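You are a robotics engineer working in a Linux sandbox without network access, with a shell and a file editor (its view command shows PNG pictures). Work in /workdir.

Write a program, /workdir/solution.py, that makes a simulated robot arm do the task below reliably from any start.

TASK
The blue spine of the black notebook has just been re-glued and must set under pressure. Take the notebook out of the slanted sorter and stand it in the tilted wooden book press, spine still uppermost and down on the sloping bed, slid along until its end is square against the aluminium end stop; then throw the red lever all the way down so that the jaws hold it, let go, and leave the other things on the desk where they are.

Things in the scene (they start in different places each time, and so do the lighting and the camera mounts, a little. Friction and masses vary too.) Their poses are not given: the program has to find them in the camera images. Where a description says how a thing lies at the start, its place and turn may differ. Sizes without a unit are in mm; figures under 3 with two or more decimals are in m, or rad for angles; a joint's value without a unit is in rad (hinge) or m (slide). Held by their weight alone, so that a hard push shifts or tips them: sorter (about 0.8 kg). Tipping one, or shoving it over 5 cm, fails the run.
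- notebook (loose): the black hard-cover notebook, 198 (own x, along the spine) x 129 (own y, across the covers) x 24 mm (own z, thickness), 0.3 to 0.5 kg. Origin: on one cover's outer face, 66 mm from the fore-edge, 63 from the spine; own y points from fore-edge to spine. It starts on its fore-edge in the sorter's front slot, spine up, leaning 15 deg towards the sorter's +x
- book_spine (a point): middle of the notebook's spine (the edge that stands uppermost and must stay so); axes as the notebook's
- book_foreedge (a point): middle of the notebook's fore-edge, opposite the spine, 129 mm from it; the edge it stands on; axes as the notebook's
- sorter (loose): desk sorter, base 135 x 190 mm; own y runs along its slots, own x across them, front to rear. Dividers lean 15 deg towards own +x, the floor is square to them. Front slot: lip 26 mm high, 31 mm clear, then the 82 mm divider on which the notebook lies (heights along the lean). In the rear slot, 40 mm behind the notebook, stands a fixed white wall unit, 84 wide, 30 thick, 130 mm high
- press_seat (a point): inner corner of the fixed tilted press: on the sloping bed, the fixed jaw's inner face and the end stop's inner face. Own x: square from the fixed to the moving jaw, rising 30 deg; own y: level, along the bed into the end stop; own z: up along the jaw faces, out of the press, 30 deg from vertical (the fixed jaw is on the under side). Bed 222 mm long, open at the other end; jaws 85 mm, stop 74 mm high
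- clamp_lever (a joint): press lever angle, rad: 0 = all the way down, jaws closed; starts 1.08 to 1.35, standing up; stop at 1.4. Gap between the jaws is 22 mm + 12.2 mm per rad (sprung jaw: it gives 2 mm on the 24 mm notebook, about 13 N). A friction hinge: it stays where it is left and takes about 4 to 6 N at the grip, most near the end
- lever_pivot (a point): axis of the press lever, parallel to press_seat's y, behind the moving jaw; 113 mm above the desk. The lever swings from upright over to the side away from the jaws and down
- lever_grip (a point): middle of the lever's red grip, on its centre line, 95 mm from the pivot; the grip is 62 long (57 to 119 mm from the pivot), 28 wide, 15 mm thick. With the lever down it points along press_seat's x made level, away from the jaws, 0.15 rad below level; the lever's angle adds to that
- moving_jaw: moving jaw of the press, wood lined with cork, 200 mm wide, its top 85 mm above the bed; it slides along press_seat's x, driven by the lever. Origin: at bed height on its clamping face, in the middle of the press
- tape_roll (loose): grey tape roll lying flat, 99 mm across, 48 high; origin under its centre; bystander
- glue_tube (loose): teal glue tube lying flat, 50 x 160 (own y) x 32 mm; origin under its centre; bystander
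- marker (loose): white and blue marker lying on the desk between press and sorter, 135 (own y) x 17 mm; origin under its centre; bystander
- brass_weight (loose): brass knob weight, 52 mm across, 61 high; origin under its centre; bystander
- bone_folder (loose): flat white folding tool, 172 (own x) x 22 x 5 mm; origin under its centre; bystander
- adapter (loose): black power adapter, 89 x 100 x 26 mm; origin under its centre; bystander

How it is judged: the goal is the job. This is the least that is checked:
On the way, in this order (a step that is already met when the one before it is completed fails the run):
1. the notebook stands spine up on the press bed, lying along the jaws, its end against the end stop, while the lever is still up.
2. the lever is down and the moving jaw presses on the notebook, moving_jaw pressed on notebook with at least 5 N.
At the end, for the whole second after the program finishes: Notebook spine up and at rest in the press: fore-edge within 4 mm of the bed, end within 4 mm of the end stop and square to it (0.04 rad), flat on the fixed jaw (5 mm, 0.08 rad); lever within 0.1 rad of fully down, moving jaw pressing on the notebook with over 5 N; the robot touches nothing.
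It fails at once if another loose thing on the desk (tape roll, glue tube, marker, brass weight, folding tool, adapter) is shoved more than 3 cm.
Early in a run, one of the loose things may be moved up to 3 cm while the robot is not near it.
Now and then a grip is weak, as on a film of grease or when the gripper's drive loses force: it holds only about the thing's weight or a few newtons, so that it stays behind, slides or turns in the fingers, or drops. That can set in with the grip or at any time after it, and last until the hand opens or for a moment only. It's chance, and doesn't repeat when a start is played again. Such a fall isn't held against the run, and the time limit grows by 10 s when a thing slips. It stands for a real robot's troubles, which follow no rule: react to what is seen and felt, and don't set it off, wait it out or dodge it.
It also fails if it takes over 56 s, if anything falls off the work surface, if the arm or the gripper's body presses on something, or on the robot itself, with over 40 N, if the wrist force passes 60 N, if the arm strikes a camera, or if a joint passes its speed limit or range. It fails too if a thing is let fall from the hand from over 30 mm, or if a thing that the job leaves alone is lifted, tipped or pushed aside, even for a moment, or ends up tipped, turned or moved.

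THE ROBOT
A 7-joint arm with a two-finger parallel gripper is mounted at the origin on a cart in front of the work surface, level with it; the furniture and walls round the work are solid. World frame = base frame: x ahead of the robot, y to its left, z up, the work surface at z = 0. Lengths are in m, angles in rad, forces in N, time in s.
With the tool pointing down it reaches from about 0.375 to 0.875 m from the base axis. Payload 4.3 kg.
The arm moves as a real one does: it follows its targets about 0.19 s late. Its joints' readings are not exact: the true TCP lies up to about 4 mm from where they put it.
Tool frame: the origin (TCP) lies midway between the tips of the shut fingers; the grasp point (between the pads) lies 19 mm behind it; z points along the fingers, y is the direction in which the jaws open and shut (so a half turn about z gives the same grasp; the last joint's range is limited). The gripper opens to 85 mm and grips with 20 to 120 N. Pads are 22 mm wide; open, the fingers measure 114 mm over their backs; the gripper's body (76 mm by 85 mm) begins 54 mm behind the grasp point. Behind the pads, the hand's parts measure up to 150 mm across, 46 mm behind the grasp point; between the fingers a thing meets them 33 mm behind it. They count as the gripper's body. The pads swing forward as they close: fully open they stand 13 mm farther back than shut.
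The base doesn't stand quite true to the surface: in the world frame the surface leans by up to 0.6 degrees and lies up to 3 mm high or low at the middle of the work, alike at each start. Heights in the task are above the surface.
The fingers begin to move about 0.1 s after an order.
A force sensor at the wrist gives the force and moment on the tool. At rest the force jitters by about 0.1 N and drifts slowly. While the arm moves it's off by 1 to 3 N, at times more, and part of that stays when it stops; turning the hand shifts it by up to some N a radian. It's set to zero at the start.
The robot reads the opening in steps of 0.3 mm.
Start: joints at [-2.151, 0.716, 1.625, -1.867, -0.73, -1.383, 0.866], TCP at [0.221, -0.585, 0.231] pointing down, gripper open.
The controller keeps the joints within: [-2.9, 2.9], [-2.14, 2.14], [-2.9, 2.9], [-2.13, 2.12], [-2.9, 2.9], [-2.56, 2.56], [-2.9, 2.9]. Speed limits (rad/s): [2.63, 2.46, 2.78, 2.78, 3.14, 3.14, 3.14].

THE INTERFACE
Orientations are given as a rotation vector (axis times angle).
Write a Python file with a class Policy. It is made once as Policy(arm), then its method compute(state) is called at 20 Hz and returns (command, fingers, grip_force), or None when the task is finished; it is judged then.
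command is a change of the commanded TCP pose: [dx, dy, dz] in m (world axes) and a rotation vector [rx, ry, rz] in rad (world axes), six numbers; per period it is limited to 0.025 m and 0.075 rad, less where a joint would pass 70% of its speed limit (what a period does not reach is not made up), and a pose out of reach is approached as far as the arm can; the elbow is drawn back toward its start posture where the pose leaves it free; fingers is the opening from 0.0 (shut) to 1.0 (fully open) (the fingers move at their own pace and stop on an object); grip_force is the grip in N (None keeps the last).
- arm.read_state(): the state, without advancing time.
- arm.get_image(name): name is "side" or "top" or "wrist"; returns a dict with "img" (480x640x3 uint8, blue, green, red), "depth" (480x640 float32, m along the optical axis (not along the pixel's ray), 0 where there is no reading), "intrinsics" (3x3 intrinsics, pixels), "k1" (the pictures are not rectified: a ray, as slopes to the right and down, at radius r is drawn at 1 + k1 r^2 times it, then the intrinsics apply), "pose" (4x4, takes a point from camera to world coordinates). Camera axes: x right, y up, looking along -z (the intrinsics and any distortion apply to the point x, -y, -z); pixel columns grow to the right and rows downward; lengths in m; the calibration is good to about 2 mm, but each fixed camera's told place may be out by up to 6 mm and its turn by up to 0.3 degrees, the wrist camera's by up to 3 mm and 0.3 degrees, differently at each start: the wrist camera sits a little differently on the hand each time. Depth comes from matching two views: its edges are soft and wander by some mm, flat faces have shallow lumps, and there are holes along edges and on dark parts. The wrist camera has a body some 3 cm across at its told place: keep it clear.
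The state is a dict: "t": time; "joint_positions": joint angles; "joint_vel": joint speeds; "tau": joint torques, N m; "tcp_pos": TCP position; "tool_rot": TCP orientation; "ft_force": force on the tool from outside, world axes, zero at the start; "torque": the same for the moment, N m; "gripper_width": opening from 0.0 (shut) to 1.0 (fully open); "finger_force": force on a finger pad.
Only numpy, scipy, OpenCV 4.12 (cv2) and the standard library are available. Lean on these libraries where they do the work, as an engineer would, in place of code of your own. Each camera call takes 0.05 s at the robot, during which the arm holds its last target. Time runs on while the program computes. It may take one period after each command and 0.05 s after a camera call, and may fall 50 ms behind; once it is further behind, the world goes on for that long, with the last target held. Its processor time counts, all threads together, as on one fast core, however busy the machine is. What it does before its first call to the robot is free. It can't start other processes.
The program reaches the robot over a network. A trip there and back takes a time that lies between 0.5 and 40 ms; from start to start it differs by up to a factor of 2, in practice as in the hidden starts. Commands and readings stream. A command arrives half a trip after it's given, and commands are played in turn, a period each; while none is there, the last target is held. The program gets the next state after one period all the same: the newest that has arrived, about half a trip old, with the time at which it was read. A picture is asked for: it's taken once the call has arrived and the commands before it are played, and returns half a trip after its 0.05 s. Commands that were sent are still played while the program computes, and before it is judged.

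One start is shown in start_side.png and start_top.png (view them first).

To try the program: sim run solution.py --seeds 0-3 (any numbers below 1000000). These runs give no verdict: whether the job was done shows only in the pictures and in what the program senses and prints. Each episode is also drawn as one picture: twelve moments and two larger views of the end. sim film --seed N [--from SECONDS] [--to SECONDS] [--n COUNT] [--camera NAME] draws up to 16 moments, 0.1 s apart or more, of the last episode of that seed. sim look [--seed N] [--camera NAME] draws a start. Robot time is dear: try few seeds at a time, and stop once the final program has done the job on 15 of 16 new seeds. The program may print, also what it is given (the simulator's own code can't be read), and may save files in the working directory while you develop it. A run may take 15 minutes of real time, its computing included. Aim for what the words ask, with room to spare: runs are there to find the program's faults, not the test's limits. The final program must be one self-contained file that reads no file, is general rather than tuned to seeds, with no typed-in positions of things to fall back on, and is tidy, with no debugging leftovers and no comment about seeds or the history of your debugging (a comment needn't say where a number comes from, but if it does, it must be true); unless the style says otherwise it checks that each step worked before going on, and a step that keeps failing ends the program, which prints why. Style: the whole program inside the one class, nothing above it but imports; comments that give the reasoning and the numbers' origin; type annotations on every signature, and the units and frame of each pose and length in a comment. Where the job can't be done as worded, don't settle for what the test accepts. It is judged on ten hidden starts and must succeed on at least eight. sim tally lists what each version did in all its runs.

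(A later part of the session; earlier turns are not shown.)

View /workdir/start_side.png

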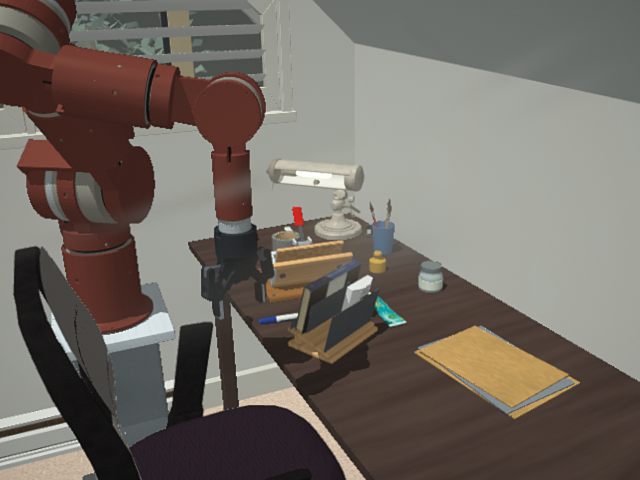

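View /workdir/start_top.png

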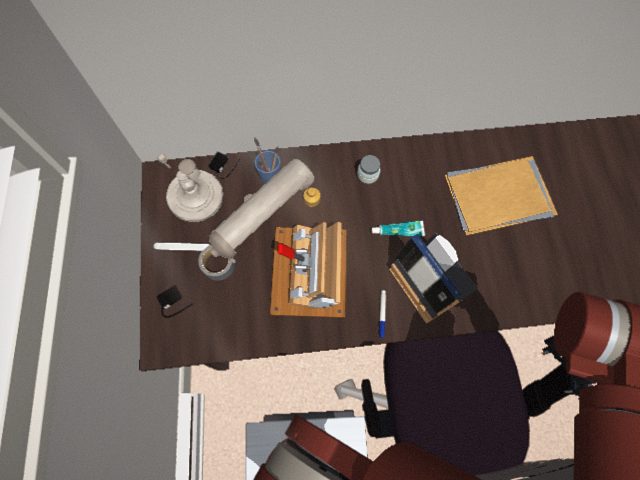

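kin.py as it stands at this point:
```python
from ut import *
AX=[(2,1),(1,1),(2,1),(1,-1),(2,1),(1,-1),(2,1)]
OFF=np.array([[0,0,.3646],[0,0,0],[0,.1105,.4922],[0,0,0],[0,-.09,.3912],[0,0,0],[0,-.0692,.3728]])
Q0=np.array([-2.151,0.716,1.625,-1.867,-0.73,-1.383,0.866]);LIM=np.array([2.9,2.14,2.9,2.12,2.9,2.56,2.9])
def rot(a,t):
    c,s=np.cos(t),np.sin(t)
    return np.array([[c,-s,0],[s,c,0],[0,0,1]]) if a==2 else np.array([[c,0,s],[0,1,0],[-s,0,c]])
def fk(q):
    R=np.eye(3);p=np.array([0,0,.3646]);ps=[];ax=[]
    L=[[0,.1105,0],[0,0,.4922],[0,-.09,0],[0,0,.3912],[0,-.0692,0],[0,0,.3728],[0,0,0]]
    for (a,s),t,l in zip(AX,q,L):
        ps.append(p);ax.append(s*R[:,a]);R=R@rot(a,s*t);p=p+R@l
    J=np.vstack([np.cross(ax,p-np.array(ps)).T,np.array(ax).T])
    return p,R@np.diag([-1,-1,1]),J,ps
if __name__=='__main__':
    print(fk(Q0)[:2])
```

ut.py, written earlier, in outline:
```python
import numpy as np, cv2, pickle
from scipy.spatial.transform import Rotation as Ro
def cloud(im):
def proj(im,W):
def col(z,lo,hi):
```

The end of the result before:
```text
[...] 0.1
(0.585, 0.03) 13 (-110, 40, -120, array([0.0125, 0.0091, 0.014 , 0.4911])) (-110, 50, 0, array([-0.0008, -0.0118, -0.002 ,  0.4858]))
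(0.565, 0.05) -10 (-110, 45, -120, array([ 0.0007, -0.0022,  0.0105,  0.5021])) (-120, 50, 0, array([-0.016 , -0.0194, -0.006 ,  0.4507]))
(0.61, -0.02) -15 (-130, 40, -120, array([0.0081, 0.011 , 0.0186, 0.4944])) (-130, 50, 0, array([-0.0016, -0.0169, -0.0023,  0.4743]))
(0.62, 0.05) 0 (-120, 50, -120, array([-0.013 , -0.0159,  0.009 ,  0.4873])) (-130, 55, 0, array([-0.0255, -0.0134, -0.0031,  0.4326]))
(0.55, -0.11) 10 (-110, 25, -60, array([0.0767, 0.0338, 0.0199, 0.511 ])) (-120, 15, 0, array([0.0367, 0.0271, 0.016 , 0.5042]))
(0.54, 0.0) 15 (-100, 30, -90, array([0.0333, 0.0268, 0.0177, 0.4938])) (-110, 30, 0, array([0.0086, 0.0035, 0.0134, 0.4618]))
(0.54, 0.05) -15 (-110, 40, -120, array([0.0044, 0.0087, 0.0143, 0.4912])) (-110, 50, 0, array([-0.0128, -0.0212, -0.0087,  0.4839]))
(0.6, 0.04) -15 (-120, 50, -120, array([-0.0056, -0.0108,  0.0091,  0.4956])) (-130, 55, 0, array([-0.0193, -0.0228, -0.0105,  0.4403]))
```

```bash
cd /workdir; python3 -c "
from kin import *
log,ims=pickle.load(open('d/p1.pk','rb'))
p=log[0][0]['tcp_pos'].copy();R=Ro.from_rotvec(log[0][0]['tool_rot'])
for i,(s,c) in enumerate(log[:-1]):
    if i%2==0 and (i<150 or i>205):print(round(s['t'],2),((s['tcp_pos']-p)*1000).round(1),((Ro.from_rotvec(s['tool_rot'])*R.inv()).as_rotvec()*1000).round(),(c[:3]*1000).round(1),s['ft_force'].round(1),round(s['gripper_width'],2))
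    p+=c[:3];R=Ro.from_rotvec(c[3:])*R
for k,im,s in ims:
  if k=='wrist':
    R=Ro.from_rotvec(s['tool_rot']).as_matrix();print(R.T@(im['pose'][:3,3]-s['tcp_pos']),Ro.from_matrix(R.T@im['pose'][:3,:3]).as_rotvec(),list(im))
"
```

```text
0.0 [0. 0. 0.] [0. 0. 0.] [0.6 0.3 0.3] [0. 0. 0.] 1.0
0.23 [-2.4 -1.  -1.2] [ -1.   1. -14.] [2.9 1.2 1.4] [-0.  -0.1 -0.1] 1.0
0.33 [-9.1 -3.9 -4.5] [ -4.   3. -53.] [4.8 2.  2.4] [-0.   0.1  0.1] 1.0
0.42 [-18.7  -7.6  -8.8] [ -8.   6. -97.] [6.4 2.7 3.2] [-0.5  0.1 -0.2] 1.0
0.53 [-26.9 -10.5 -11.3] [ -13.   13. -136.] [7.7 3.3 3.8] [-0.7  0.7  0.1] 1.0
0.62 [-31.2 -13.1 -12.9] [ -17.   13. -169.] [8.6 3.7 4.3] [-0.1  0.7 -0.2] 1.0
0.72 [-35.  -15.1 -14.8] [ -20.   13. -196.] [9.3 3.9 4.6] [-0.2  0.1 -1.5] 1.0
0.82 [-38.2 -16.5 -16.7] [ -21.   14. -215.] [9.6 4.1 4.8] [-0.1  0.4 -0.4] 1.0
0.93 [-40.  -17.4 -17.7] [ -21.   14. -227.] [9.6 4.1 4.8] [-0.4  0.7 -0.8] 1.0
1.02 [-40.3 -17.7 -18. ] [ -22.   13. -230.] [9.3 3.9 4.6] [-0.   0.5 -0.1] 1.0
1.12 [-39.2 -17.4 -17.6] [ -22.   13. -226.] [8.6 3.7 4.3] [ 0.2  0.9 -0.3] 1.0
1.23 [-36.9 -16.4 -16.5] [ -21.   11. -215.] [7.7 3.3 3.8] [0.  1.1 0.2] 1.0
1.32 [-33.2 -14.4 -14.9] [ -18.   10. -195.] [6.4 2.7 3.2] [1.1 1.4 0.6] 1.0
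1.43 [-28.1 -11.4 -12.7] [ -13.    8. -167.] [4.8 2.  2.4] [ 2.2  2.  -0.4] 1.0
1.52 [-21.7  -7.8  -9.8] [  -8.    6. -131.] [2.9 1.2 1.4] [1.1 1.7 0.4] 1.0
1.62 [-14.   -4.6  -6.1] [ -6.   3. -88.] [0.6 0.3 0.3] [ 0.5  2.2 -0.3] 1.0
1.73 [-5.2 -0.8 -1.6] [ -3.  -0. -40.] [0. 0. 0.] [0.4 1.7 0. ] 1.0
1.82 [1.  1.6 1.3] [ -2.  -5. -11.] [0. 0. 0.] [1.1 2.4 0.8] 1.0
1.93 [1.2 0.8 0.6] [-1. -3. -1.] [0. 0. 0.] [1.1 1.7 0.3] 1.0
2.02 [-2.3 -1.3 -0.8] [-2.  4. -2.] [0. 0. 0.] [ 0.6  1.6 -0.2] 1.0
2.12 [-3.8 -1.4 -0.7] [-0.  6. -2.] [0. 0. 0.] [ 0.4  1.7 -0.1] 1.0
2.23 [-1.9 -1.1  0.3] [-1.  2. -2.] [0. 0. 0.] [ 1.2  1.9 -0. ] 1.0
2.33 [-0.9 -0.7  0.8] [-2.  1. -1.] [0. 0. 0.] [0.6 1.8 0. ] 1.0
2.42 [-1.2 -1.   0.9] [-3. -0. -6.] [ 2.5  2.  -0.6] [ 0.7  1.8 -0.2] 1.0
2.52 [-7.3 -6.   2.2] [-13.  -4. -50.] [ 5.1  4.2 -1.3] [0.4 1.9 0. ] 1.0
2.62 [-15.9 -13.9   4.9] [ -30.  -12. -112.] [ 6.9  5.6 -1.8] [0.1 1.8 0.4] 1.0
2.73 [-23.3 -20.5   8.7] [ -46.  -20. -168.] [ 7.9  6.4 -2. ] [0.2 0.7 0.5] 1.0
2.83 [-28.9 -23.3  11. ] [ -52.  -23. -205.] [ 8.1  6.6 -2.1] [-0.   1.6  0.6] 1.0
2.92 [-30.4 -25.   11.3] [ -55.  -25. -221.] [ 7.5  6.1 -1.9] [-0.2  1.6  0.5] 1.0
3.02 [-28.7 -24.   10.4] [ -52.  -25. -214.] [ 6.1  5.  -1.6] [0.6 1.4 0.1] 1.0
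3.12 [-23.6 -19.9   8.8] [ -43.  -23. -185.] [ 3.9  3.2 -1. ] [0.6 1.8 0.5] 1.0
3.23 [-15.1 -12.9   6.4] [ -28.  -19. -132.] [ 0.9  0.7 -0.2] [ 1.5  2.7 -0.7] 1.0
3.33 [-4.3 -3.8  3.5] [-10. -14. -64.] [0. 0. 0.] [ 0.6  3.  -0.4] 1.0
3.42 [2.8 2.2 1.6] [  1. -10. -21.] [0. 0. 0.] [ 1.5  3.2 -0. ] 1.0
3.52 [3.6 3.2 0.4] [ 4. -7. -5.] [0. 0. 0.] [ 0.3  2.9 -0. ] 1.0
3.62 [ 0.9  0.8 -0.7] [ 2. -2. -1.] [0. 0. 0.] [ 0.6  2.4 -0.6] 1.0
3.73 [-1.6 -1.7 -0.4] [-3.  2. -1.] [0. 0. 0.] [ 0.6  2.6 -0.5] 1.0
3.83 [-3.2 -2.8  0.7] [-3.  5. -3.] [0. 0. 0.] [-0.1  2.5 -0.3] 1.0
3.92 [-2.3 -2.4  1. ] [-1.  1. -3.] [0. 0. 0.] [ 0.1  2.5 -0.1] 1.0
4.09 [-0.6 -1.7  2.9] [-1.  1. -2.] [-1.   1.4 -6.2] [ 0.2  2.8 -0.2] 1.0
4.19 [ 2.5 -4.6 17.8] [-0.  0. -2.] [ -1.7   2.5 -10.7] [-0.1  2.6 -0. ] 0.96
4.29 [ 9.  -8.3 36.4] [ 1. -8. -4.] [ -1.7   2.5 -10.7] [0.5 2.1 1.2] 0.8
4.39 [12.7 -8.5 44.1] [ -2. -12.  -3.] [-1.   1.4 -6.2] [0.5 2.2 1.8] 0.63
4.49 [ 9.9 -5.4 33.3] [-5. -8.  2.] [0. 0. 0.] [0.4 3.1 0.6] 0.6
4.59 [ 4.7 -1.2 14.7] [-4. -3.  6.] [0. 0. 0.] [ 0.   2.3 -0.4] 0.6
4.69 [1.5 0.3 4.7] [-2.  0.  6.] [0. 0. 0.] [ 0.2  2.4 -1.1] 0.6
4.79 [ 1.5 -0.1  2.3] [-0. -1.  2.] [0. 0. 0.] [0.  2.4 0.2] 0.6
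4.89 [1.9 0.1 1. ] [ 2. -3. -1.] [0. 0. 0.] [0.4 2.6 0.2] 0.6
4.99 [ 1.4 -0.3  0.4] [ 3. -3. -4.] [0. 0. 0.] [0.1 2.2 0.2] 0.6
5.09 [ 0.6 -1.1  0.5] [ 2. -2. -4.] [0. 0. 0.] [0.1 2.4 0.4] 0.6
5.19 [-0.2 -1.5  0.7] [ 0. -2. -4.] [-0.6  0.7  2.1] [0.2 2.5 0.6] 0.6
5.43 [ 1.2 -4.3 -7.2] [34. 27. -4.] [-2.4  2.6  8.2] [0.3 2.4 0.1] 0.6
5.53 [  8.3  -8.  -25. ] [107.  84.  -2.] [-3.   3.2 10.3] [ 0.8  1.9 -0.3] 0.72
5.63 [ 16.  -10.  -39.5] [164. 120.  -6.] [-2.4  2.6  8.2] [ 1.4  2.3 -1.1] 0.89
5.73 [ 16.7  -8.2 -36.9] [158. 109.  -2.] [-0.6  0.7  2.1] [ 0.2  3.3 -0.4] 1.0
5.83 [  8.6  -2.9 -18.1] [81. 59.  7.] [0. 0. 0.] [-0.1  3.2  0.9] 1.0
5.93 [-0.1  0.  -3.2] [13. 28. 13.] [0. 0. 0.] [-0.9  3.9  0.7] 1.0
6.03 [-3.3 -0.8  2.6] [-12.  16.   9.] [0. 0. 0.] [-0.7  2.9  0.9] 1.0
6.13 [-1.6 -1.1  1.3] [-6.  7.  2.] [0. 0. 0.] [ 0.1  2.9 -0. ] 1.0
6.23 [-0.1 -0.  -1.7] [5. 2. 1.] [0. 0. 0.] [-0.2  3.1 -0.2] 1.0
6.33 [ 0.4  0.5 -2.7] [ 9. -0.  0.] [0. 0. 0.] [-0.6  2.9 -0.3] 1.0
6.43 [ 0.7  0.6 -2.5] [ 9. -1.  0.] [0. 0. 0.] [-0.2  3.  -0. ] 1.0
6.6 [ 0.2 -1.1 -0.8] [ 0. -3.  3.] [ 2.2  4.5 -0.3] [ 0.   2.9 -0.2] 1.0
6.7 [ -5.5 -12.7   0.7] [-31. -17.  26.] [ 4.5  9.4 -0.6] [-0.2  2.4  0.3] 1.0
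6.8 [-13.9 -29.5   2.3] [-75. -43.  60.] [ 6.3 13.  -0.8] [-0.5  2.6 -0.8] 1.0
6.9 [-23.6 -45.9   4.4] [-117.  -59.   88.] [ 7.4 15.3 -0.9] [-0.8  2.  -0.3] 1.0
7.0 [-28.9 -58.3   5.7] [-146.  -75.  107.] [ 7.8 16.3 -1. ] [-0.7  1.8  0.1] 1.0
7.1 [-30.6 -64.6   6.2] [-161.  -85.  118.] [ 7.7 16.  -1. ] [-0.6  2.6  0.6] 1.0
7.2 [-29.7 -64.8   6.1] [-162.  -89.  121.] [ 6.9 14.3 -0.9] [-0.6  2.6 -0.4] 1.0
7.3 [-26.4 -59.4   5.6] [-150.  -85.  115.] [ 5.5 11.4 -0.7] [ 0.4  0.9 -0.5] 1.0
7.4 [-21.  -48.9   4.8] [-125.  -74.   97.] [ 3.4  7.1 -0.4] [0.5 1.5 0.2] 1.0
7.5 [-13.6 -33.5   3.6] [-86. -55.  69.] [ 0.8  1.6 -0.1] [1.  1.7 0.9] 1.0
7.6 [ -4.8 -14.8   2.2] [-39. -31.  34.] [0. 0. 0.] [ 1.   2.3 -0.4] 1.0
7.7 [ 0.2 -3.5  1.2] [-11. -15.  13.] [0. 0. 0.] [1.2 2.1 0.3] 1.0
7.8 [-0.  -1.7  0.1] [-5. -5.  4.] [0. 0. 0.] [0.3 1.1 0.5] 1.0
11.04 [ 2.6 -1.8 -1. ] [-4.  0. 32.] [-1.1  1.1  1.1] [0.4 1.8 0.1] 1.0
11.14 [ 6.6 -4.7 -2.6] [-15.  -1.  77.] [-1.6  1.6  1.6] [ 1.1  1.7 -0.2] 1.0
11.24 [ 9.  -6.1 -4.9] [-21.   0. 123.] [-2.  2.  2.] [0.9 2.  0.1] 1.0
11.34 [ 9.2 -6.6 -7. ] [-25.   5. 162.] [-2.3  2.3  2.3] [0.6 2.5 0.2] 1.0
11.44 [10.5 -8.3 -8.1] [-31.   5. 192.] [-2.5  2.4  2.5] [ 0.6  0.7 -0.4] 1.0
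11.54 [11.5 -9.2 -8.6] [-34.   5. 213.] [-2.5  2.5  2.5] [0.1 0.9 0.3] 1.0
11.64 [11.3 -8.6 -9. ] [-34.   4. 232.] [-2.5  2.4  2.5] [ 0.5 -0.2  0.2] 1.0
11.74 [ 9.2 -4.2 -9.8] [-26.   5. 249.] [-2.3  2.3  2.3] [1.3 1.9 0.6] 1.0
11.84 [  5.8  -7.1 -11.3] [-25.  18. 225.] [-2.  2.  2.] [0.2 0.8 0.6] 1.0
11.94 [  5.2 -14.2  -9.5] [-37.  22. 184.] [-1.6  1.6  1.6] [ 0.7 -0.3  0.4] 1.0
12.04 [  5.6 -15.5  -5.8] [-41.  15. 146.] [-1.1  1.1  1.1] [0.8 0.3 0.3] 1.0
12.14 [  5.1 -11.9  -3.1] [-33.   8. 108.] [-0.5  0.5  0.5] [0.4 1.  0. ] 1.0
12.24 [ 3.  -7.6 -1.5] [-22.   3.  64.] [0. 0. 0.] [-0.1  0.8  0.6] 1.0
12.34 [ 1.  -4.5  0.1] [-12.  -0.  24.] [0. 0. 0.] [ 0.3  0.  -0.1] 1.0
12.44 [ 0.3 -2.7  0.9] [-8. -2.  7.] [0. 0. 0.] [0.  0.  0.5] 1.0
12.54 [ 0.5 -1.   1.1] [-5. -2.  5.] [0. 0. 0.] [0.  0.5 0.4] 1.0
12.64 [ 0.7 -0.6  1.2] [-4. -2.  3.] [0. 0. 0.] [0.1 0.5 0.5] 1.0
12.74 [ 0.4 -1.3  1.2] [-3. -2.  0.] [0. 0. 0.] [-0.1  0.1  0.7] 1.0
12.84 [ 0.  -1.8  0.9] [-3. -1. -2.] [0. 0. 0.] [0.1 0.3 0.2] 1.0
12.94 [-0.1 -1.4  0.5] [-2. -0. -2.] [-0.3  0.1  0.1] [0.3 0.4 0.3] 1.0
13.18 [ 1.  -0.4 -0.2] [ 3. -9. 17.] [-1.3  0.5  0.5] [0.1 0.3 0.2] 1.0
13.28 [ 3.8 -0.9 -1.4] [ 16. -29.  53.] [-2.   0.9  0.8] [0.5 0.2 0.2] 1.0
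13.38 [ 6.7 -1.6 -3.6] [ 34. -51.  92.] [-2.6  1.1  1. ] [0.4 0.5 0.1] 1.0
13.47 [ 9.1 -4.  -5.6] [ 43. -71. 128.] [-3.   1.3  1.1] [-0.2 -0.4  0. ] 1.0
13.57 [12.  -5.8 -6.3] [ 47. -89. 156.] [-3.2  1.4  1.2] [ 0.1 -0.5  0. ] 1.0
13.68 [12.8 -5.7 -6.6] [ 50. -99. 175.] [-3.2  1.4  1.2] [ 0.3 -0.4 -0. ] 1.0
13.78 [11.7 -4.5 -7.2] [  52. -101.  186.] [-3.   1.3  1.1] [0.6 0.  0.2] 1.0
13.88 [ 8.9 -4.5 -8.1] [ 51. -95. 181.] [-2.6  1.1  1. ] [ 0.3 -0.3  0. ] 1.0
13.97 [ 6.8 -4.  -7.6] [ 46. -85. 165.] [-2.   0.9  0.8] [-0.3  0.1  0.2] 1.0
14.07 [ 5.9 -3.  -5.5] [ 37. -72. 137.] [-1.3  0.5  0.5] [-0.   0.1  0.1] 1.0
14.18 [ 4.1 -1.7 -3.9] [ 26. -51.  96.] [-0.3  0.1  0.1] [0.3 0.2 1. ] 1.0
14.28 [ 1.2 -0.4 -3. ] [ 15. -24.  46.] [0. 0. 0.] [-0.5 -0.1  0.4] 1.0
14.38 [-0.5  0.4 -2.7] [ 9. -8. 16.] [0. 0. 0.] [-0.6 -0.   0.2] 1.0
14.47 [-1.3  0.2 -2.3] [ 5. -1.  3.] [0. 0. 0.] [-0.7  0.2 -0.4] 1.0
14.57 [-1.5 -0.3 -1.4] [ 2.  1. -1.] [0. 0. 0.] [-0.6  0.1 -0.1] 1.0
14.68 [-0.7 -0.  -0.7] [ 1.  1. -1.] [0. 0. 0.] [-0.2  0.  -0.2] 1.0
14.78 [-0.2  0.1 -0.2] [ 1.  0. -1.] [0. 0. 0.] [-0.2 -0.  -0.1] 1.0
14.88 [-0.1  0.1 -0. ] [ 0.  0. -0.] [0. 0. 0.] [-0.3 -0.1 -0. ] 1.0
[ 0.0764 -0.0232 -0.1421] [2.0594 2.0594 0.3134] ['img', 'depth', 'intrinsics', 'k1', 'pose']
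[ 0.0761 -0.0233 -0.1421] [2.059  2.0594 0.3137] ['img', 'depth', 'intrinsics', 'k1', 'pose']
[ 0.0763 -0.0232 -0.1422] [2.0589 2.0593 0.3135] ['img', 'depth', 'intrinsics', 'k1', 'pose']
[ 0.0762 -0.0229 -0.1421] [2.0589 2.0599 0.3135] ['img', 'depth', 'intrinsics', 'k1', 'pose']
[ 0.0763 -0.0233 -0.1419] [2.0595 2.0592 0.3138] ['img', 'depth', 'intrinsics', 'k1', 'pose']
[ 0.0762 -0.0232 -0.1422] [2.0589 2.0596 0.3132] ['img', 'depth', 'intrinsics', 'k1', 'pose']
[ 0.0762 -0.0233 -0.142 ] [2.0592 2.0593 0.3138] ['img', 'depth', 'intrinsics', 'k1', 'pose']
[ 0.0763 -0.0232 -0.1421] [2.0592 2.0596 0.3135] ['img', 'depth', 'intrinsics', 'k1', 'pose']
```

```bash
cd /workdir; cat > solution.py <<'E'
import itertools
from collections import deque
from typing import Any, Callable, Generator, Optional, Sequence

import cv2
import numpy as np
from scipy.interpolate import BPoly
from scipy.optimize import least_squares
from scipy.spatial.transform import Rotation


class Policy:
    """Moves the notebook from the sorter into the press and throws the lever.

    Lengths are in m, angles in rad, forces in N, times in s. A pose is a 4x4
    matrix from the named frame to the world unless a comment says otherwise.
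      tool: origin at the TCP, z along the fingers, wrist camera on the +x side.
      seat: the task's press_seat (x to the moving jaw, y into the stop, z up).
      book: origin in the middle of the spine, x along it and away from the end
            that goes to the stop, z down to the fore-edge. These are the axes
            of a tool that grips it squarely.

    The job is a generator that yields one command per control period, so each
    step reads from top to bottom. A step that cannot be mended raises
    RuntimeError, which ends the program with its reason.
    """

    Steps = Generator[np.ndarray, None, Any]

    PERIOD = 0.05
    LAG = 0.2  # the arm's stated 0.19 s, plus the network
    TRIES = 4

    # From the task.
    BOOK_LENGTH, BOOK_HEIGHT, BOOK_THICKNESS = 0.198, 0.129, 0.024
    PRESS_TILT = np.radians(30)
    JAW_HEIGHT = 0.085
    LEVER_DOWN = -0.15  # elevation of the lever at its angle 0
    GRIP_HALF_THICKNESS = 0.0075
    FULL_OPENING = 0.085

    # Measured in wrist-camera clouds: the lever's pivot in the seat frame, and
    # the radius of the desk lamp's tubular head, rounded up.
    PIVOT = np.array([0.076, -0.105, 0.045])
    LAMP_RADIUS = 0.04

    # The notebook stands 44 mm above the jaws. Fingertips 36 mm below the spine
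    # put nearly all of the pads on the covers and still clear the jaws.
    GRASP_DEPTH = 0.036
    GRIP_FORCE = 70.0
    # 47 mm: 11 mm of play on each cover, and the rear finger's back stays 14 mm
    # off the sorter's wall unit.
    AJAR = 0.55

    # The shut hand and the wrist as spheres (x, y, z, radius; tool frame), from
    # the stated sizes of the gripper and the told place of the camera.
    HAND = np.array(
        [(0, 0, -0.03, 0.015), (0.076, -0.023, -0.142, 0.024)]
        + [(0, side * y, z, 0.02) for side in (1, -1)
           for y, z in ((0.018, -0.052), (0.032, -0.07), (0.046, -0.088), (0.03, -0.105))]
        + [(0, 0, z, 0.044) for z in np.arange(-0.11, -0.25, -0.025)]
        + [(0, 0, z, 0.052) for z in np.arange(-0.25, -0.35, -0.03)])
    # From a fit of the joint readings to the TCP readings: the shoulder (world),
    # the wrist's distance behind the TCP, and about the least distance between
    # the two that the elbow's range allows.
    SHOULDER = np.array([0.0, 0.0, 0.365])
    WRIST_BACK = 0.373
    LEAST_REACH = 0.475

    def __init__(self, arm: Any) -> None:
        self.arm = arm
        self.states: deque = deque(maxlen=4)
        self.fingers = 1.0
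        self.target = np.eye(4)  # the commanded tool pose
        self.seat = np.eye(4)
        self.lever = 0.0  # the lever's angle as last seen
        self.job = self._job()

    def compute(self, state: dict) -> Optional[tuple[np.ndarray, float, float]]:
        self.states.append(state)
        try:
            return next(self.job), self.fingers, self.GRIP_FORCE
        except StopIteration:
            self._say("done")
        except RuntimeError as reason:
            self._say(f"stopped: {reason}")
        return None

    def _say(self, text: str) -> None:
        print(f"{self.states[-1]['t']:5.1f} s  {text}")

    # ------------------------------------------------------------------ geometry

    @staticmethod
    def _pose(position: Sequence[float] = (0, 0, 0), turn: Sequence[float] = (0, 0, 0)) -> np.ndarray:
        """Pose from a position and a rotation vector, both in the parent frame."""
        pose = np.eye(4)
        pose[:3, :3] = Rotation.from_rotvec(turn).as_matrix()
        pose[:3, 3] = position
        return pose

    @staticmethod
    def _frame(origin: np.ndarray, x: np.ndarray, z: np.ndarray) -> np.ndarray:
        """Pose with exactly this x axis and the z axis nearest to the given one."""
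        x = x / np.linalg.norm(x)
        y = np.cross(z, x)
        y = y / np.linalg.norm(y)
        pose = np.eye(4)
        pose[:3] = np.column_stack([x, y, np.cross(x, y), origin])
        return pose

    @staticmethod
    def _local(pose: np.ndarray, points: np.ndarray) -> np.ndarray:
        """World points in the frame of the pose."""
        return (points - pose[:3, 3]) @ pose[:3, :3]

    @staticmethod
    def _change(start: np.ndarray, end: np.ndarray) -> np.ndarray:
        """Shift and rotation vector (world axes) that lead from one pose to another."""
        turn = Rotation.from_matrix(end[:3, :3] @ start[:3, :3].T).as_rotvec()
        return np.r_[end[:3, 3] - start[:3, 3], turn]

    def _changed(self, pose: np.ndarray, change: np.ndarray) -> np.ndarray:
        """The inverse of _change."""
        result = self._pose(turn=change[3:]) @ pose
        result[:3, 3] = pose[:3, 3] + change[:3]
        return result

    @staticmethod
    def _within(points: np.ndarray, low: Sequence[float], high: Sequence[float]) -> np.ndarray:
        return np.all((points > low) & (points < high), axis=-1)

    @staticmethod
    def _long_axis(points: np.ndarray) -> np.ndarray:
        return np.linalg.eigh(np.cov(points.T))[1][:, -1]

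    def _in_press(self, off_jaw: float, off_stop: float, off_bed: float) -> np.ndarray:
        """Book pose square to the press, with these gaps to its three faces."""
        middle = np.array([off_jaw + self.BOOK_THICKNESS / 2, -off_stop - self.BOOK_LENGTH / 2,
                           off_bed + self.BOOK_HEIGHT])
        return self.seat @ self._frame(middle, np.array([0, -1.0, 0]), np.array([0, 0, -1.0]))

    def _lever_frame(self, angle: float) -> np.ndarray:
        """Pose on the pivot: x along the lever at this angle, z out of its upper face."""
        pivot = self.seat @ self._pose(self.PIVOT)
        return pivot @ self._pose(turn=(0, self.PRESS_TILT - self.LEVER_DOWN - angle, 0))

    # ---------------------------------------------------------------- perception

    def _cloud(self, camera: str) -> tuple[np.ndarray, np.ndarray]:
        """World points and their colours (blue, green, red), without depth edges."""
        view = self.arm.get_image(camera)
        depth, kernel = view["depth"], np.ones((3, 3), np.uint8)
        near, far = cv2.erode(depth, kernel), cv2.dilate(depth, kernel)
        # Soft edges leave points in mid-air; they show as steep steps in depth.
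        good = (near > 0) & (far - near < 0.03 * depth)
        if camera == "wrist":  # close up, every other row is plenty
            good[::2] = False
        rows, columns = np.nonzero(good)
        pixels = np.column_stack([columns, rows]).astype(np.float32)[:, None]
        rays = cv2.undistortPoints(pixels, view["intrinsics"], np.array([view["k1"], 0, 0, 0]))[:, 0]
        points = np.column_stack([rays[:, 0], -rays[:, 1], -np.ones(len(rays))]) * depth[good][:, None]
        return points @ view["pose"][:3, :3].T + view["pose"][:3, 3], view["img"][good].astype(np.float32)

    # Colours are told by the ratios of the channels, which shade hardly changes.
    @staticmethod
    def _blue(colours: np.ndarray) -> np.ndarray:
        return colours[:, 0] > 1.15 * colours[:, 2] + 4

    @staticmethod
    def _red(colours: np.ndarray) -> np.ndarray:
        return colours[:, 2] > 3 * colours[:, :2].max(axis=1) + 20

    @staticmethod
    def _wood(colours: np.ndarray) -> np.ndarray:
        blue, green, red = colours.T
        return (red > 1.45 * blue) & (green > 0.6 * red) & (red > 70)

    @staticmethod
    def _largest_cluster(points: np.ndarray, what: str) -> np.ndarray:
        """The biggest group of world points that hangs together in plan, on a 1 cm grid."""
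        if len(points) < 30:
            raise RuntimeError(f"cannot see {what}")
        cells = ((points[:, :2] - points[:, :2].min(axis=0)) / 0.01).astype(int)
        grid = np.zeros(cells.max(axis=0) + 1, np.uint8)
        grid[tuple(cells.T)] = 1
        labels = cv2.connectedComponents(cv2.dilate(grid, np.ones((2, 2), np.uint8)))[1][tuple(cells.T)]
        return points[labels == np.bincount(labels).argmax()]

    def _fit_faces(self, pose: np.ndarray, points: np.ndarray, faces: list, turns: np.ndarray,
                   windows: Sequence[float]) -> Optional[np.ndarray]:
        """Moves a pose so that its flat faces lie on the world points; None if one is unseen.

        A face is two corners in the pose's frame that agree in one coordinate. Each
        round takes the points within a narrower window of it. The pose may turn about
        the rows of turns (world axes).
        """
        for window in windows:
            local, chosen = self._local(pose, points), []
            for low, high in np.array(faces):
                axis = int(np.argmin(high - low))
                margin = window * np.eye(3)[axis]
                near = points[self._within(local, low - margin, high + margin)]
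                if len(near) < 15:
                    return None
                chosen.append((near[::len(near) // 300 + 1], axis, low[axis]))

            def misfit(step: np.ndarray) -> np.ndarray:
                moved = self._changed(pose, np.r_[step[:3], step[3:] @ turns])
                gaps = [self._local(moved, near)[:, axis] - level for near, axis, level in chosen]
                # The weak pull on the step pins any direction that no face fixes.
                return np.concatenate(gaps + [0.05 * step])

            step = least_squares(misfit, np.zeros(3 + len(turns)), loss="soft_l1", f_scale=window / 5,
                                 ftol=1e-3, gtol=None).x
            pose = self._changed(pose, np.r_[step[:3], step[3:] @ turns])
        return pose

    def _survey(self) -> tuple[np.ndarray, np.ndarray]:
        """Places things to about 1 cm from above. Sets the seat; returns the book pose
        (taken as upright) and the ends of the lamp head's axis (world)."""
        points, colours = self._cloud("top")
        # Only what stands within the arm's reach and in front of it matters.
        near = (points[:, 0] > 0.3) & (np.linalg.norm(points[:, :2], axis=1) < 0.85) & (points[:, 2] > 0.08)
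        points, colours = points[near], colours[near]
        height, up = points[:, 2], np.array([0, 0, 1.0])

        # Above 8 cm the only wood is the two jaws; the red grip marks the moving one's side.
        jaws = self._largest_cluster(points[self._wood(colours) & (height < 0.16)], "the press")
        corners = cv2.boxPoints(cv2.minAreaRect(jaws[:, :2].astype(np.float32)))
        middle = np.r_[corners.mean(axis=0), 0]
        close = np.linalg.norm(points[:, :2] - middle[:2], axis=1) < 0.3
        grip = points[self._red(colours) & close & (height < 0.25)]
        if len(grip) < 5:
            raise RuntimeError("cannot see the red lever")
        along = np.r_[self._long_axis(corners), 0]
        across = np.cross(along, up)
        across *= np.sign(across @ (np.median(grip, axis=0) - middle))
        self.seat = self._frame(middle, across, up) @ self._pose(turn=(0, -self.PRESS_TILT, 0))
        # The pivot is 113 mm up (task) and about 55 mm behind the middle of that outline.
        self.seat[:3, 3] = middle + 0.055 * across + 0.113 * up - self.seat[:3, :3] @ self.PIVOT

        # The marker's cap is blue too, but lies low.
        spine = self._largest_cluster(points[self._blue(colours) & (height > 0.13) & (height < 0.22)],
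                                      "the notebook's spine")
        along = np.r_[self._long_axis(spine[:, :2]), 0]
        along *= -np.sign(along @ self.seat[:3, 1])  # the shorter turn into the press
        book = self._frame(np.median(spine, axis=0), along, -up)

        # The lamp's head is a level tube that overhangs the lever.
        lamp = np.full((2, 3), 10.0)  # out of the way, should there be none
        overhead = points[close & (height > 0.25) & (height < 0.45)]
        if len(overhead) >= 30:
            overhead = self._largest_cluster(overhead, "the lamp")
            tube = self._frame(overhead.mean(axis=0), np.r_[self._long_axis(overhead[:, :2]), 0], up)
            low, high = np.percentile(self._local(tube, overhead), [1, 99], axis=0)
            inset = self.LAMP_RADIUS / 2  # its end caps are flatter than a half sphere
            lamp = np.array([tube @ (x, (low[1] + high[1]) / 2, high[2] - self.LAMP_RADIUS, 1)
                             for x in (low[0] + inset, high[0] - inset)])[:, :3]
        return book, lamp

    def _fit_press(self, points: np.ndarray) -> Optional[np.ndarray]:
        """Seat pose from a wrist view into the empty press."""
        faces = [((0, -0.19, 0.03), (0, -0.03, 0.07)),  # fixed jaw
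                 ((0.004, 0, 0.03), (0.03, 0, 0.065)),  # end stop
                 ((0.004, -0.175, 0), (0.078, -0.035, 0))]  # bed, between the guide rods
        return self._fit_faces(self.seat, points, faces, np.array([[0, 0, 1.0]]), (0.022, 0.012, 0.005, 0.003))

    def _fit_lever(self, points: np.ndarray, colours: np.ndarray) -> Optional[float]:
        """The lever's angle from the upper face of its red grip."""
        x, y, z = self._local(self._lever_frame(0), points[self._red(colours)]).T
        radius = np.hypot(x, z)
        face = (abs(y) < 0.009) & (radius > 0.07) & (radius < 0.11)
        if face.sum() < 20:
            return None
        return float(np.median(np.arctan2(z, x)[face] - np.arcsin(self.GRIP_HALF_THICKNESS / radius[face])))

    def _fit_book(self, guess: np.ndarray, points: np.ndarray, colours: np.ndarray) -> Optional[np.ndarray]:
        """Book pose from a wrist view of the whole spine and one cover; the guess may be 5 cm out."""
        near = self._within(self._local(guess, points), (-0.17, -0.07, -0.06), (0.17, 0.07, 0.13))
        near &= self._local(self._tool(), points)[:, 2] > 0.005  # the hand is bluish too
        points, blue = points[near], self._blue(colours[near])
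        blue &= self._local(guess, points)[:, 2] < 0.05
        if blue.sum() < 300:
            return None
        spine = self._largest_cluster(points[blue], "the notebook's spine")
        along = self._long_axis(spine)
        book = self._frame(np.median(spine, axis=0), along * np.sign(along @ guess[:3, 0]), guess[:3, 2])

        local = self._local(book, points)
        cover = local[self._within(local, (-0.08, -0.03, 0.012), (0.08, 0.03, 0.035))]
        if len(cover) < 30:
            return None
        side = np.sign(np.median(cover[:, 1])) * self.BOOK_THICKNESS / 2
        top = ((-0.09, -0.007, 0), (0.09, 0.007, 0))
        # The upper part of the cover is clear of everything; the rest then sharpens the lean.
        for reach, windows in ((0.035, (0.014, 0.006)), (0.09, (0.004, 0.003))):
            book = self._fit_faces(book, points, [top, ((-0.09, side, 0.012), (0.09, side, reach))],
                                   np.eye(3), windows)
            if book is None:
                return None
        local = self._local(book, points)
        on_top = self._within(local, (-0.13, -0.008, -0.004), (0.13, 0.008, 0.004))
        ends = np.percentile(local[on_top, 0], [0.2, 99.8])
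        if abs(ends[1] - ends[0] - self.BOOK_LENGTH) > 0.015:
            return None
        return book @ self._pose((ends.mean(), 0, 0))

    def _see_in_hand(self) -> Optional[np.ndarray]:
        """Book pose in the tool frame, or None if the hand is empty.

        The pads hold the covers flat, so the notebook can only slide and turn in their
        plane. Its sideways offset is the camera's own error; carrying it along cancels
        the same error in the seat.
        """
        if not self._holding():
            return None
        points, colours = self._cloud("wrist")
        local = self._local(self._tool(), points)
        spine = local[self._blue(colours) & self._within(local, (0.025, -0.02, -0.09), (0.13, 0.02, 0.05))]
        if len(spine) < 300:
            return None
        sideways = np.percentile(spine[:, 1], [3, 97]).mean()
        crown = spine[abs(spine[:, 1] - sideways) < 0.006]
        dx, dz, x, z = cv2.fitLine(crown[:, [0, 2]].astype(np.float32), cv2.DIST_L1, 0, 1e-4, 1e-4).ravel()
        # It turns about the middle of the pads, 19 mm behind the TCP.
        pads = self._frame(np.array([0, sideways, -0.019]), np.sign(dx) * np.array([dx, 0, dz]),
                           np.array([0, 0, 1.0]))
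        return pads @ self._pose((0, 0, self._local(pads, np.array([x, sideways, z]))[2]))

    # -------------------------------------------------------------------- motion

    def _tool(self) -> np.ndarray:
        return self._pose(self.states[-1]["tcp_pos"], self.states[-1]["tool_rot"])

    def _force(self) -> np.ndarray:
        """Wrist force (world axes), averaged over the last few periods."""
        return np.mean([state["ft_force"] for state in self.states], axis=0)

    def _holding(self) -> bool:
        return abs(self.states[-1]["gripper_width"] * self.FULL_OPENING - self.BOOK_THICKNESS) < 0.008

    def _pushed(self, limit: float) -> Callable[[], bool]:
        """A test for the force straying this far from its present value, which drifts."""
        rest = self._force()
        return lambda: np.linalg.norm(self.states[-1]["ft_force"] - rest) > limit

    def _command(self, pose: np.ndarray) -> np.ndarray:
        change = self._change(self.target, pose)
        change /= max(1, np.linalg.norm(change[:3]) / 0.025, np.linalg.norm(change[3:]) / 0.075)
        self.target = self._changed(self.target, change)
        return change

    def _wait(self, seconds: float, stop: Optional[Callable[[], bool]] = None) -> Steps:
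        """Holds the target; False as soon as stop is true."""
        for _ in range(round(seconds / self.PERIOD)):
            if stop and stop():
                return False
            yield np.zeros(6)
        return True

    def _follow(self, poses: Sequence[np.ndarray], stop: Optional[Callable[[], bool]]) -> Steps:
        """Plays one tool pose a period; False if stop cut it short."""
        for pose in poses:
            if stop and stop():
                # The target runs ahead of the arm: fetch it back, or the push would go on.
                here = self._tool()
                for _ in range(3):
                    yield self._command(here)
                return False
            yield self._command(pose)
        return True

    def _move(self, *poses: np.ndarray, speed: float = 0.25, stop: Optional[Callable[[], bool]] = None) -> Steps:
        """Goes to the last tool pose on a Bezier curve that the others shape.

        speed is the mean; the minimum-jerk timing keeps the springy arm from ringing.
        Without another stop test, a bump of 25 N ends the program.
        """
        start = self.target
        controls = np.array([self._change(start, pose) for pose in (start, *poses)])
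        curve = BPoly(controls[:, None], [0, 1])
        length = np.linalg.norm(np.diff(curve(np.linspace(0, 1, 9))[:, :3], axis=0), axis=1).sum()
        seconds = max(length / speed, np.linalg.norm(controls[-1, 3:]) / 0.75, 2.2 * np.sqrt(length), 0.2)
        time = np.linspace(0, 1, int(seconds / self.PERIOD) + 2)[1:]
        path = (self._changed(start, change) for change in curve(time ** 3 * (10 - 15 * time + 6 * time ** 2)))
        arrived = yield from self._follow(path, stop or self._pushed(25))
        if not arrived and stop is None:
            raise RuntimeError("the hand ran into something")
        return arrived

    def _arrive(self, *poses: np.ndarray, speed: float = 0.25) -> Steps:
        """Moves through free space and comes to rest, making up what the speed limits dropped."""
        for _ in range(3):
            yield from self._move(*poses, speed=speed)
            yield from self._wait(0.45)
            miss = self._change(self._tool(), poses[-1])
            if np.linalg.norm(miss[:3]) < 0.005 and np.linalg.norm(miss[3:]) < 0.02:
                return
            yield from self._wait(0.3)
            self.target, poses = self._tool(), poses[-1:]
        raise RuntimeError("a pose is out of reach")

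    def _touch(self, direction: np.ndarray, reach: float, force: float, relief: float) -> Steps:
        """Creeps along a world direction until it meets this force, then backs off by
        relief; False if nothing is felt within reach."""
        start, rest, speed = self.target, self._force(), 0.012

        def felt() -> bool:
            return (rest - self.states[-1]["ft_force"]) @ direction > force

        def along(distance: float) -> np.ndarray:
            return self._changed(start, np.r_[distance * direction, 0, 0, 0])

        travel = 0.0
        while not felt():
            if travel > reach + speed * self.LAG:
                return False
            travel += speed * self.PERIOD
            yield self._command(along(travel))
        yield self._command(along(travel - speed * self.LAG - relief))
        yield from self._wait(0.35)
        return True

    # --------------------------------------------------------------------- steps

    def _job(self) -> Steps:
        self.target = self._tool()
        book, lamp = self._survey()
        yield from self._measure_press()
        yield from self._load_press(book)
        yield from self._close_press(lamp)

    def _press_view(self) -> np.ndarray:
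        """Tool pose 13 degrees more upright than the jaws, from which the camera sees the
        fixed jaw's face, the stop and the lever, or a seated notebook's spine and cover."""
        return (self._in_press(0.006, -0.018, -0.04) @ self._pose(turn=(np.radians(-13), 0, 0))
                @ self._pose((0, 0, -0.12)))

    def _measure_press(self) -> Steps:
        # Rise early: the way there passes over the sorter.
        lift = np.array([0, 0, 0.1, 0, 0, 0])
        yield from self._arrive(self._changed(self.target, lift), self._press_view(), speed=0.28)
        for _ in range(self.TRIES):
            points, colours = self._cloud("wrist")
            seat = self._fit_press(points)
            if seat is not None:
                shift = np.linalg.norm(seat[:3, 3] - self.seat[:3, 3])
                self.seat = seat
                lever = self._fit_lever(points, colours)
                if lever is not None and shift < 0.025:
                    self.lever = lever
                    self._say(f"press seat at {seat[:3, 3].round(3)}, lever at {lever:.2f}")
                    return
            yield from self._arrive(self._press_view())
        raise RuntimeError("cannot make out the press from close up")

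    def _look_for_book(self, guess: np.ndarray) -> Steps:
        """Book pose seen from straight above the guess, or None."""
        level = guess[:3, 0] * (1, 1, 0)
        above = self._frame(guess[:3, 3], level, np.array([0, 0, -1.0]))
        self.fingers = 1.0
        for back in (0.11, 0.16):
            yield from self._arrive(above @ self._pose((-0.005, 0, -back)))
            book = self._fit_book(guess, *self._cloud("wrist"))
            if book is not None:
                return book
        return None

    def _look_in_press(self) -> Steps:
        """Book pose in the press, or None. Seen from where the seat was measured, so
        that the errors of camera and arm are the same in both."""
        yield from self._arrive(self._press_view())
        for _ in range(2):
            book = self._fit_book(self._in_press(0, 0, 0), *self._cloud("wrist"))
            if book is not None:
                return book
            yield from self._wait(0.2)
        return None

    def _grasp(self, book: np.ndarray) -> Steps:
        """Grips the middle of the spine, right above the centre of mass."""
        # The camera may be 3 mm off. Err towards the upper cover: the notebook lifts off
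        # its support freely, whereas the other way it would shove the sorter.
        grasp = book @ self._pose((0, 0.002 * np.sign(book[2, 1]), self.GRASP_DEPTH))
        self.fingers = self.AJAR
        yield from self._arrive(grasp @ self._pose((0, 0, -self.GRASP_DEPTH - 0.02)))
        bumped = self._pushed(8)
        if not ((yield from self._move(grasp, speed=0.08, stop=bumped)) and (yield from self._wait(0.25, bumped))):
            return False
        self.fingers = 0.0
        yield from self._wait(0.6)
        return self._holding()

    def _let_go(self) -> Steps:
        """Opens and draws the fingers back over the spine."""
        self.fingers = self.AJAR
        yield from self._wait(0.5)
        yield from self._move(self.target @ self._pose((0, 0, -self.GRASP_DEPTH - 0.025)))
        self.fingers = 1.0

    def _slipped(self, held: np.ndarray) -> bool:
        """Whether the book (pose in the tool frame) has left its place by more than the camera's error."""
        return abs(held[2, 3] + self.GRASP_DEPTH) > 0.006 or abs(held[2, 0]) > 0.06

    def _lift(self) -> Steps:
        """Draws the notebook up the sorter's divider; returns its pose in the tool frame,
        or None if the grip did not hold."""
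        # After 70 mm it is still against the 82 mm divider, which guides a fall back into the slot.
        grasp = self.target
        yield from self._move(grasp @ self._pose((0, 0, -0.07)), speed=0.1)
        yield from self._wait(0.25)
        held = self._see_in_hand()
        if held is not None and not self._slipped(held):
            return held
        if held is not None:
            # It would not last the way over the desk: put it back for a fresh grip.
            sunk = held[2, 3] + self.GRASP_DEPTH + abs(held[2, 0]) * self.BOOK_LENGTH / 2
            yield from self._move(grasp @ self._pose((0, 0, -max(sunk, 0) - 0.002)), speed=0.08,
                                  stop=self._pushed(8))
            yield from self._wait(0.2)
        return None

    def _carry(self, held: np.ndarray) -> Steps:
        """Takes the notebook (pose in the tool frame) half way down between the jaws; False if it is lost."""
        gap = 0.022 + 0.0122 * self.lever  # the task's formula
        off_jaw = (gap - self.BOOK_THICKNESS) / 2

        def tool(off_bed: float) -> np.ndarray:
            return self._in_press(off_jaw, 0.014, off_bed) @ np.linalg.inv(held)

        bumped = self._pushed(12)

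        def trouble() -> bool:
            return bumped() or not self._holding()

        # Up and away from the divider first, so that the turning notebook's ends miss it.
        away = self.target @ self._pose((0, 0.04 * np.sign(self.target[2, 1]), -0.05))
        mouth = self.JAW_HEIGHT + 0.018
        if not (yield from self._move(away, tool(mouth + 0.05), tool(mouth), speed=0.22, stop=trouble)):
            return False
        yield from self._wait(0.15, trouble)
        return (yield from self._move(tool(0.035), speed=0.07, stop=trouble))

    def _seat_book(self, off_stop: float) -> Steps:
        """From inside the slot, feels for the fixed jaw, the bed and the end stop in turn."""
        yield from self._wait(0.25)
        held = self._see_in_hand()
        if held is None:
            return
        if self._slipped(held):
            self._say("the notebook has shifted in the fingers; allowing for it")
        yield from self._move(self._in_press(0.004, off_stop, 0.005) @ np.linalg.inv(held), speed=0.06,
                              stop=self._pushed(8))
        yield from self._wait(0.4)
        x, y, z = self.seat[:3, :3].T
        # Backing off the jaw and the bed leaves no friction to be mistaken for the stop.
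        felt = [(yield from self._touch(-x, 0.009, 2.0, 0.001)),
                (yield from self._touch(-z, 0.010, 2.5, 0.001)),
                (yield from self._touch(y, off_stop + 0.007, 4.0, 0.0))]
        self._say("felt jaw, bed, stop: {}, {}, {}".format(*felt))

    def _is_seated(self, book: np.ndarray) -> bool:
        """Checks a book pose against the seat, more tightly than the task does."""
        offset = np.linalg.inv(self._in_press(0, 0, 0)) @ book
        off_stop, off_jaw, off_bed = offset[:3, 3] * (1, -1, -1)
        lean, pitch, _ = Rotation.from_matrix(offset[:3, :3]).as_rotvec()
        self._say(f"notebook off stop {off_stop * 1e3:.1f} mm, jaw {off_jaw * 1e3:.1f} mm, "
                  f"bed {off_bed * 1e3:.1f} mm; pitch {pitch:.3f}, lean {lean:.3f}")
        return (off_stop < 0.003 and abs(off_bed) < 0.003 and abs(off_jaw) < 0.004
                and abs(pitch) < 0.025 and abs(lean) < 0.06)

    def _load_press(self, guess: np.ndarray) -> Steps:
        for _ in range(self.TRIES):
            book = yield from self._look_for_book(guess)
            if book is None:
                raise RuntimeError("the notebook no longer stands spine up where the hand can take it")
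            guess = book
            held = (yield from self._lift()) if (yield from self._grasp(book)) else None
            if held is None:
                self._say("the grip in the sorter did not hold")
                yield from self._let_go()
                continue
            if (yield from self._carry(held)):
                yield from self._seat_book(0.012)
            else:
                self._say("the notebook was lost or caught on the way")
            yield from self._let_go()
            book = yield from self._look_in_press()
            if book is not None:
                break
        else:
            raise RuntimeError("could not bring the notebook into the press")

        for _ in range(self.TRIES):
            if self._is_seated(book):
                return
            if (yield from self._grasp(book)):
                yield from self._move(self.target @ self._pose((0.003, 0, -0.006)))
                yield from self._seat_book(0.008)
            yield from self._let_go()
            book = yield from self._look_in_press()
            if book is None:
                break
        raise RuntimeError("could not seat the notebook against the end stop")

    def _on_lever(self, attitude: np.ndarray, radius: float, angle: float) -> np.ndarray:
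        """Tool position(s) (world) at which shut fingertips of this attitude (3x3, world)
        rest on the grip, at this radius and lever angle."""
        lever = self._lever_frame(angle)
        # The tip is about 22 x 14 mm, and its lowest corner touches first.
        corner = abs(lever[:3, 2] @ attitude[..., :2]) @ (0.011, 0.007)
        return lever[:3, 3] + radius * lever[:3, 0] + np.multiply.outer(corner + self.GRIP_HALF_THICKNESS, lever[:3, 2])

    def _plan_push(self, lamp: np.ndarray) -> tuple[np.ndarray, float]:
        """Tool attitude (3x3, world) and radius on the lever with the most room all along the swing.

        Upright, the hand would meet the lamp; leaning far, the press; leaning towards
        the base, the elbow's limit. The best way between them depends on where the
        press stands.
        """
        # Bearing of the lean and heading of the tool's x are counted from the level
        # direction in which the lever points; the hand leans back over the press.
        choices = np.radians(list(itertools.product(range(180, 111, -10), range(20, 51, 5), range(-210, -119, 30))))
        bearing, lean, heading = choices.T
        level = self._lever_frame(-self.LEVER_DOWN)[:3, :3]
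        attitudes = level @ Rotation.from_euler(
            "ZYZX", np.column_stack([bearing, lean, heading - bearing, np.full(len(lean), np.pi)])).as_matrix()
        spheres, radii = np.einsum("aij,sj->asi", attitudes, self.HAND[:, :3]), self.HAND[:, 3]
        # Boxes in the seat frame: notebook, jaws, and the lever's bearing.
        boxes = np.array([((0, -0.198, 0), (0.024, 0, 0.129)), ((0, -0.222, 0), (0.05, 0, 0.085)),
                          ((0.05, -0.135, 0), (0.105, -0.075, 0.06))])
        axis = lamp[1] - lamp[0]
        plans = []
        for radius in (0.078, 0.095):
            room = np.full(len(attitudes), 0.03)  # more than this earns nothing
            for angle in np.linspace(0, self.lever + 0.25, 7):
                tips = self._on_lever(attitudes, radius, angle)
                centres = tips[:, None] + spheres
                share = np.clip((centres - lamp[0]) @ axis / max(axis @ axis, 1e-9), 0, 1)
                gaps = np.linalg.norm(centres - lamp[0] - share[..., None] * axis, axis=-1) - self.LAMP_RADIUS
                local = self._local(self.seat, centres)
                for low, high in boxes:
                    # The press is known some 5 mm better than the lamp.
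                    gaps = np.minimum(gaps, np.linalg.norm(local - np.clip(local, low, high), axis=-1) + 0.005)
                reach = np.linalg.norm(tips - self.WRIST_BACK * attitudes[:, :, 2] - self.SHOULDER, axis=1)
                room = np.minimum.reduce([room, (gaps - radii).min(axis=1), (reach - self.LEAST_REACH) / 2])
            # Among equals, turn the wrist least and keep the elbow open.
            score = room + 0.001 * (heading + bearing)
            plans.append((score.max(), room[score.argmax()], attitudes[score.argmax()], radius, choices[score.argmax()]))
        _, room, attitude, radius, ch = max(plans, key=lambda plan: plan[0])
        self._say(f"lever push planned with {room * 1e3:.0f} mm of room {np.degrees(ch)} {radius}")
        return attitude, radius

    def _close_press(self, lamp: np.ndarray) -> Steps:
        attitude, radius = self._plan_push(lamp)

        def tool(angle: float) -> np.ndarray:
            return self._frame(self._on_lever(attitude, radius, angle), attitude[:, 0], attitude[:, 2])

        for _ in range(self.TRIES - 1):
            self.fingers = 0.0
            first = self.lever + 0.25  # 2 cm short of the grip
            entry = tool(max(first, 1.3))
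            yield from self._arrive(entry @ self._pose((0, 0, -0.04)), entry)
            rest = self._force()
            # Swing at 0.7 rad/s to 1 cm above the lever's stop, then feel for that.
            angles = np.linspace(max(first, 1.3), 0.12, 40)
            if (yield from self._follow([tool(angle) for angle in angles], self._pushed(25))):
                yield from self._wait(0.2)
                down = -self._lever_frame(0)[:3, 2]
                load = (rest - self._force()) @ down
                yield from self._touch(down, 0.02, max(16 - load, 4), 0.0)
            yield from self._move(tool(0.7), entry)
            self.fingers = 1.0
            yield from self._arrive(self._press_view())
            points, colours = self._cloud("wrist")
            lever = self._fit_lever(points, colours)
            if lever is None:
                raise RuntimeError("cannot see the lever to check it")
            self.lever = lever
            self._say(f"lever at {lever:.3f}")
            if lever < 0.06:
                book = self._fit_book(self._in_press(0, 0, 0), points, colours)
                if book is None or not self._is_seated(book):
                    raise RuntimeError("the lever is down, but the notebook does not look seated")
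                return
        raise RuntimeError("the lever will not go all the way down")
E
cat > off.py <<'E'
from ut import *
import time,importlib,solution
class Arm:
    def get_image(s,n): return s.d[n]
def mk(d):
    a=Arm();a.d=d;p=solution.Policy(a);p.states.append(d['st']);return p
if __name__=='__main__':
  for i in range(20):
    p=mk(pickle.load(open(f'd/st{i}.pk','rb')));t=time.process_time();b,l=p._survey();t=time.process_time()-t
    piv=p._lever_frame(0)[:3,3]
    print(i,round(t,2),'piv',piv,np.degrees(np.arctan2(-p.seat[1,1],-p.seat[0,1])).round(1),'book',b[:3,3],np.degrees(np.arctan2(b[1,0],b[0,0])).round(),l.ravel())
    p.lever=1.2;t=time.process_time();p._plan_push(l);#print(time.process_time()-t)
  print(time.process_time()-t)
  log,ims=pickle.load(open('d/p1.pk','rb'));W=[i for i in ims if i[0]=='wrist']
  p=mk(pickle.load(open(f'd/st1.pk','rb')));b,l=p._survey();s0=p.seat.copy();print(s0)
  for k,(n,im,st) in enumerate(W):
    p.arm.d['wrist']=im;p.states.append(st);t=time.process_time();P,C=p._cloud('wrist');t1=time.process_time()-t
    if k<3:
        r=p._fit_book(b,P,C);print(k,None if r is None else (r[:3,3],Ro.from_matrix(r[:3,:3]).as_euler('ZYX',degrees=True)),t1,time.process_time()-t)
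    else:
        p.seat=s0;r=p._fit_press(P)
        if r is None: print(k,None);continue
        p.seat=r;print(k,r[:3,3],np.degrees(np.arctan2(-r[1,1],-r[0,1])).round(2),p._fit_lever(P,C),t1,time.process_time()-t)
        Q=p._local(r,P[p._red(C)]);Q=Q[(abs(Q[:,1]+.105)<.02)&(Q[:,0]>.1)&(Q[:,0]<.2)];r2=Q[:,[0,2]];u=p._long_axis(r2);u*=np.sign(u[0]);n=np.array([-u[1],u[0]]);s=np.percentile(r2@u,[.5,99.5])
        print('   y',np.percentile(Q[:,1],[1,99]).mean(),'ang',np.arctan2(u[1],u[0])+np.pi/6+.15,s[1]-s[0],'piv',u*(s.mean()-.088)+n*(np.median(r2@n)-.0075))
E
python3 off.py
```

```text
0 2.49 piv [ 0.6075 -0.0111  0.113 ] -13.2 book [ 0.523  -0.3952  0.171 ] 56.0 [ 0.7182 -0.0065  0.2962  0.5545  0.1684  0.2962]
Traceback (most recent call last):
  File "/workdir/off.py", line 12, in <module>
    p.lever=1.2;t=time.process_time();p._plan_push(l);#print(time.process_time()-t)
                                      ~~~~~~~~~~~~^^^
  File "/workdir/solution.py", line 627, in _plan_push
    attitudes = level @ Rotation.from_euler(
                        ~~~~~~~~~~~~~~~~~~~^
  File "scipy/spatial/transform/_rotation.pyx", line 1413, in scipy.spatial.transform._rotation.Rotation.from_euler
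ValueError: Expected axis specification to be a non-empty string of upto 3 characters, got ZYZX
```

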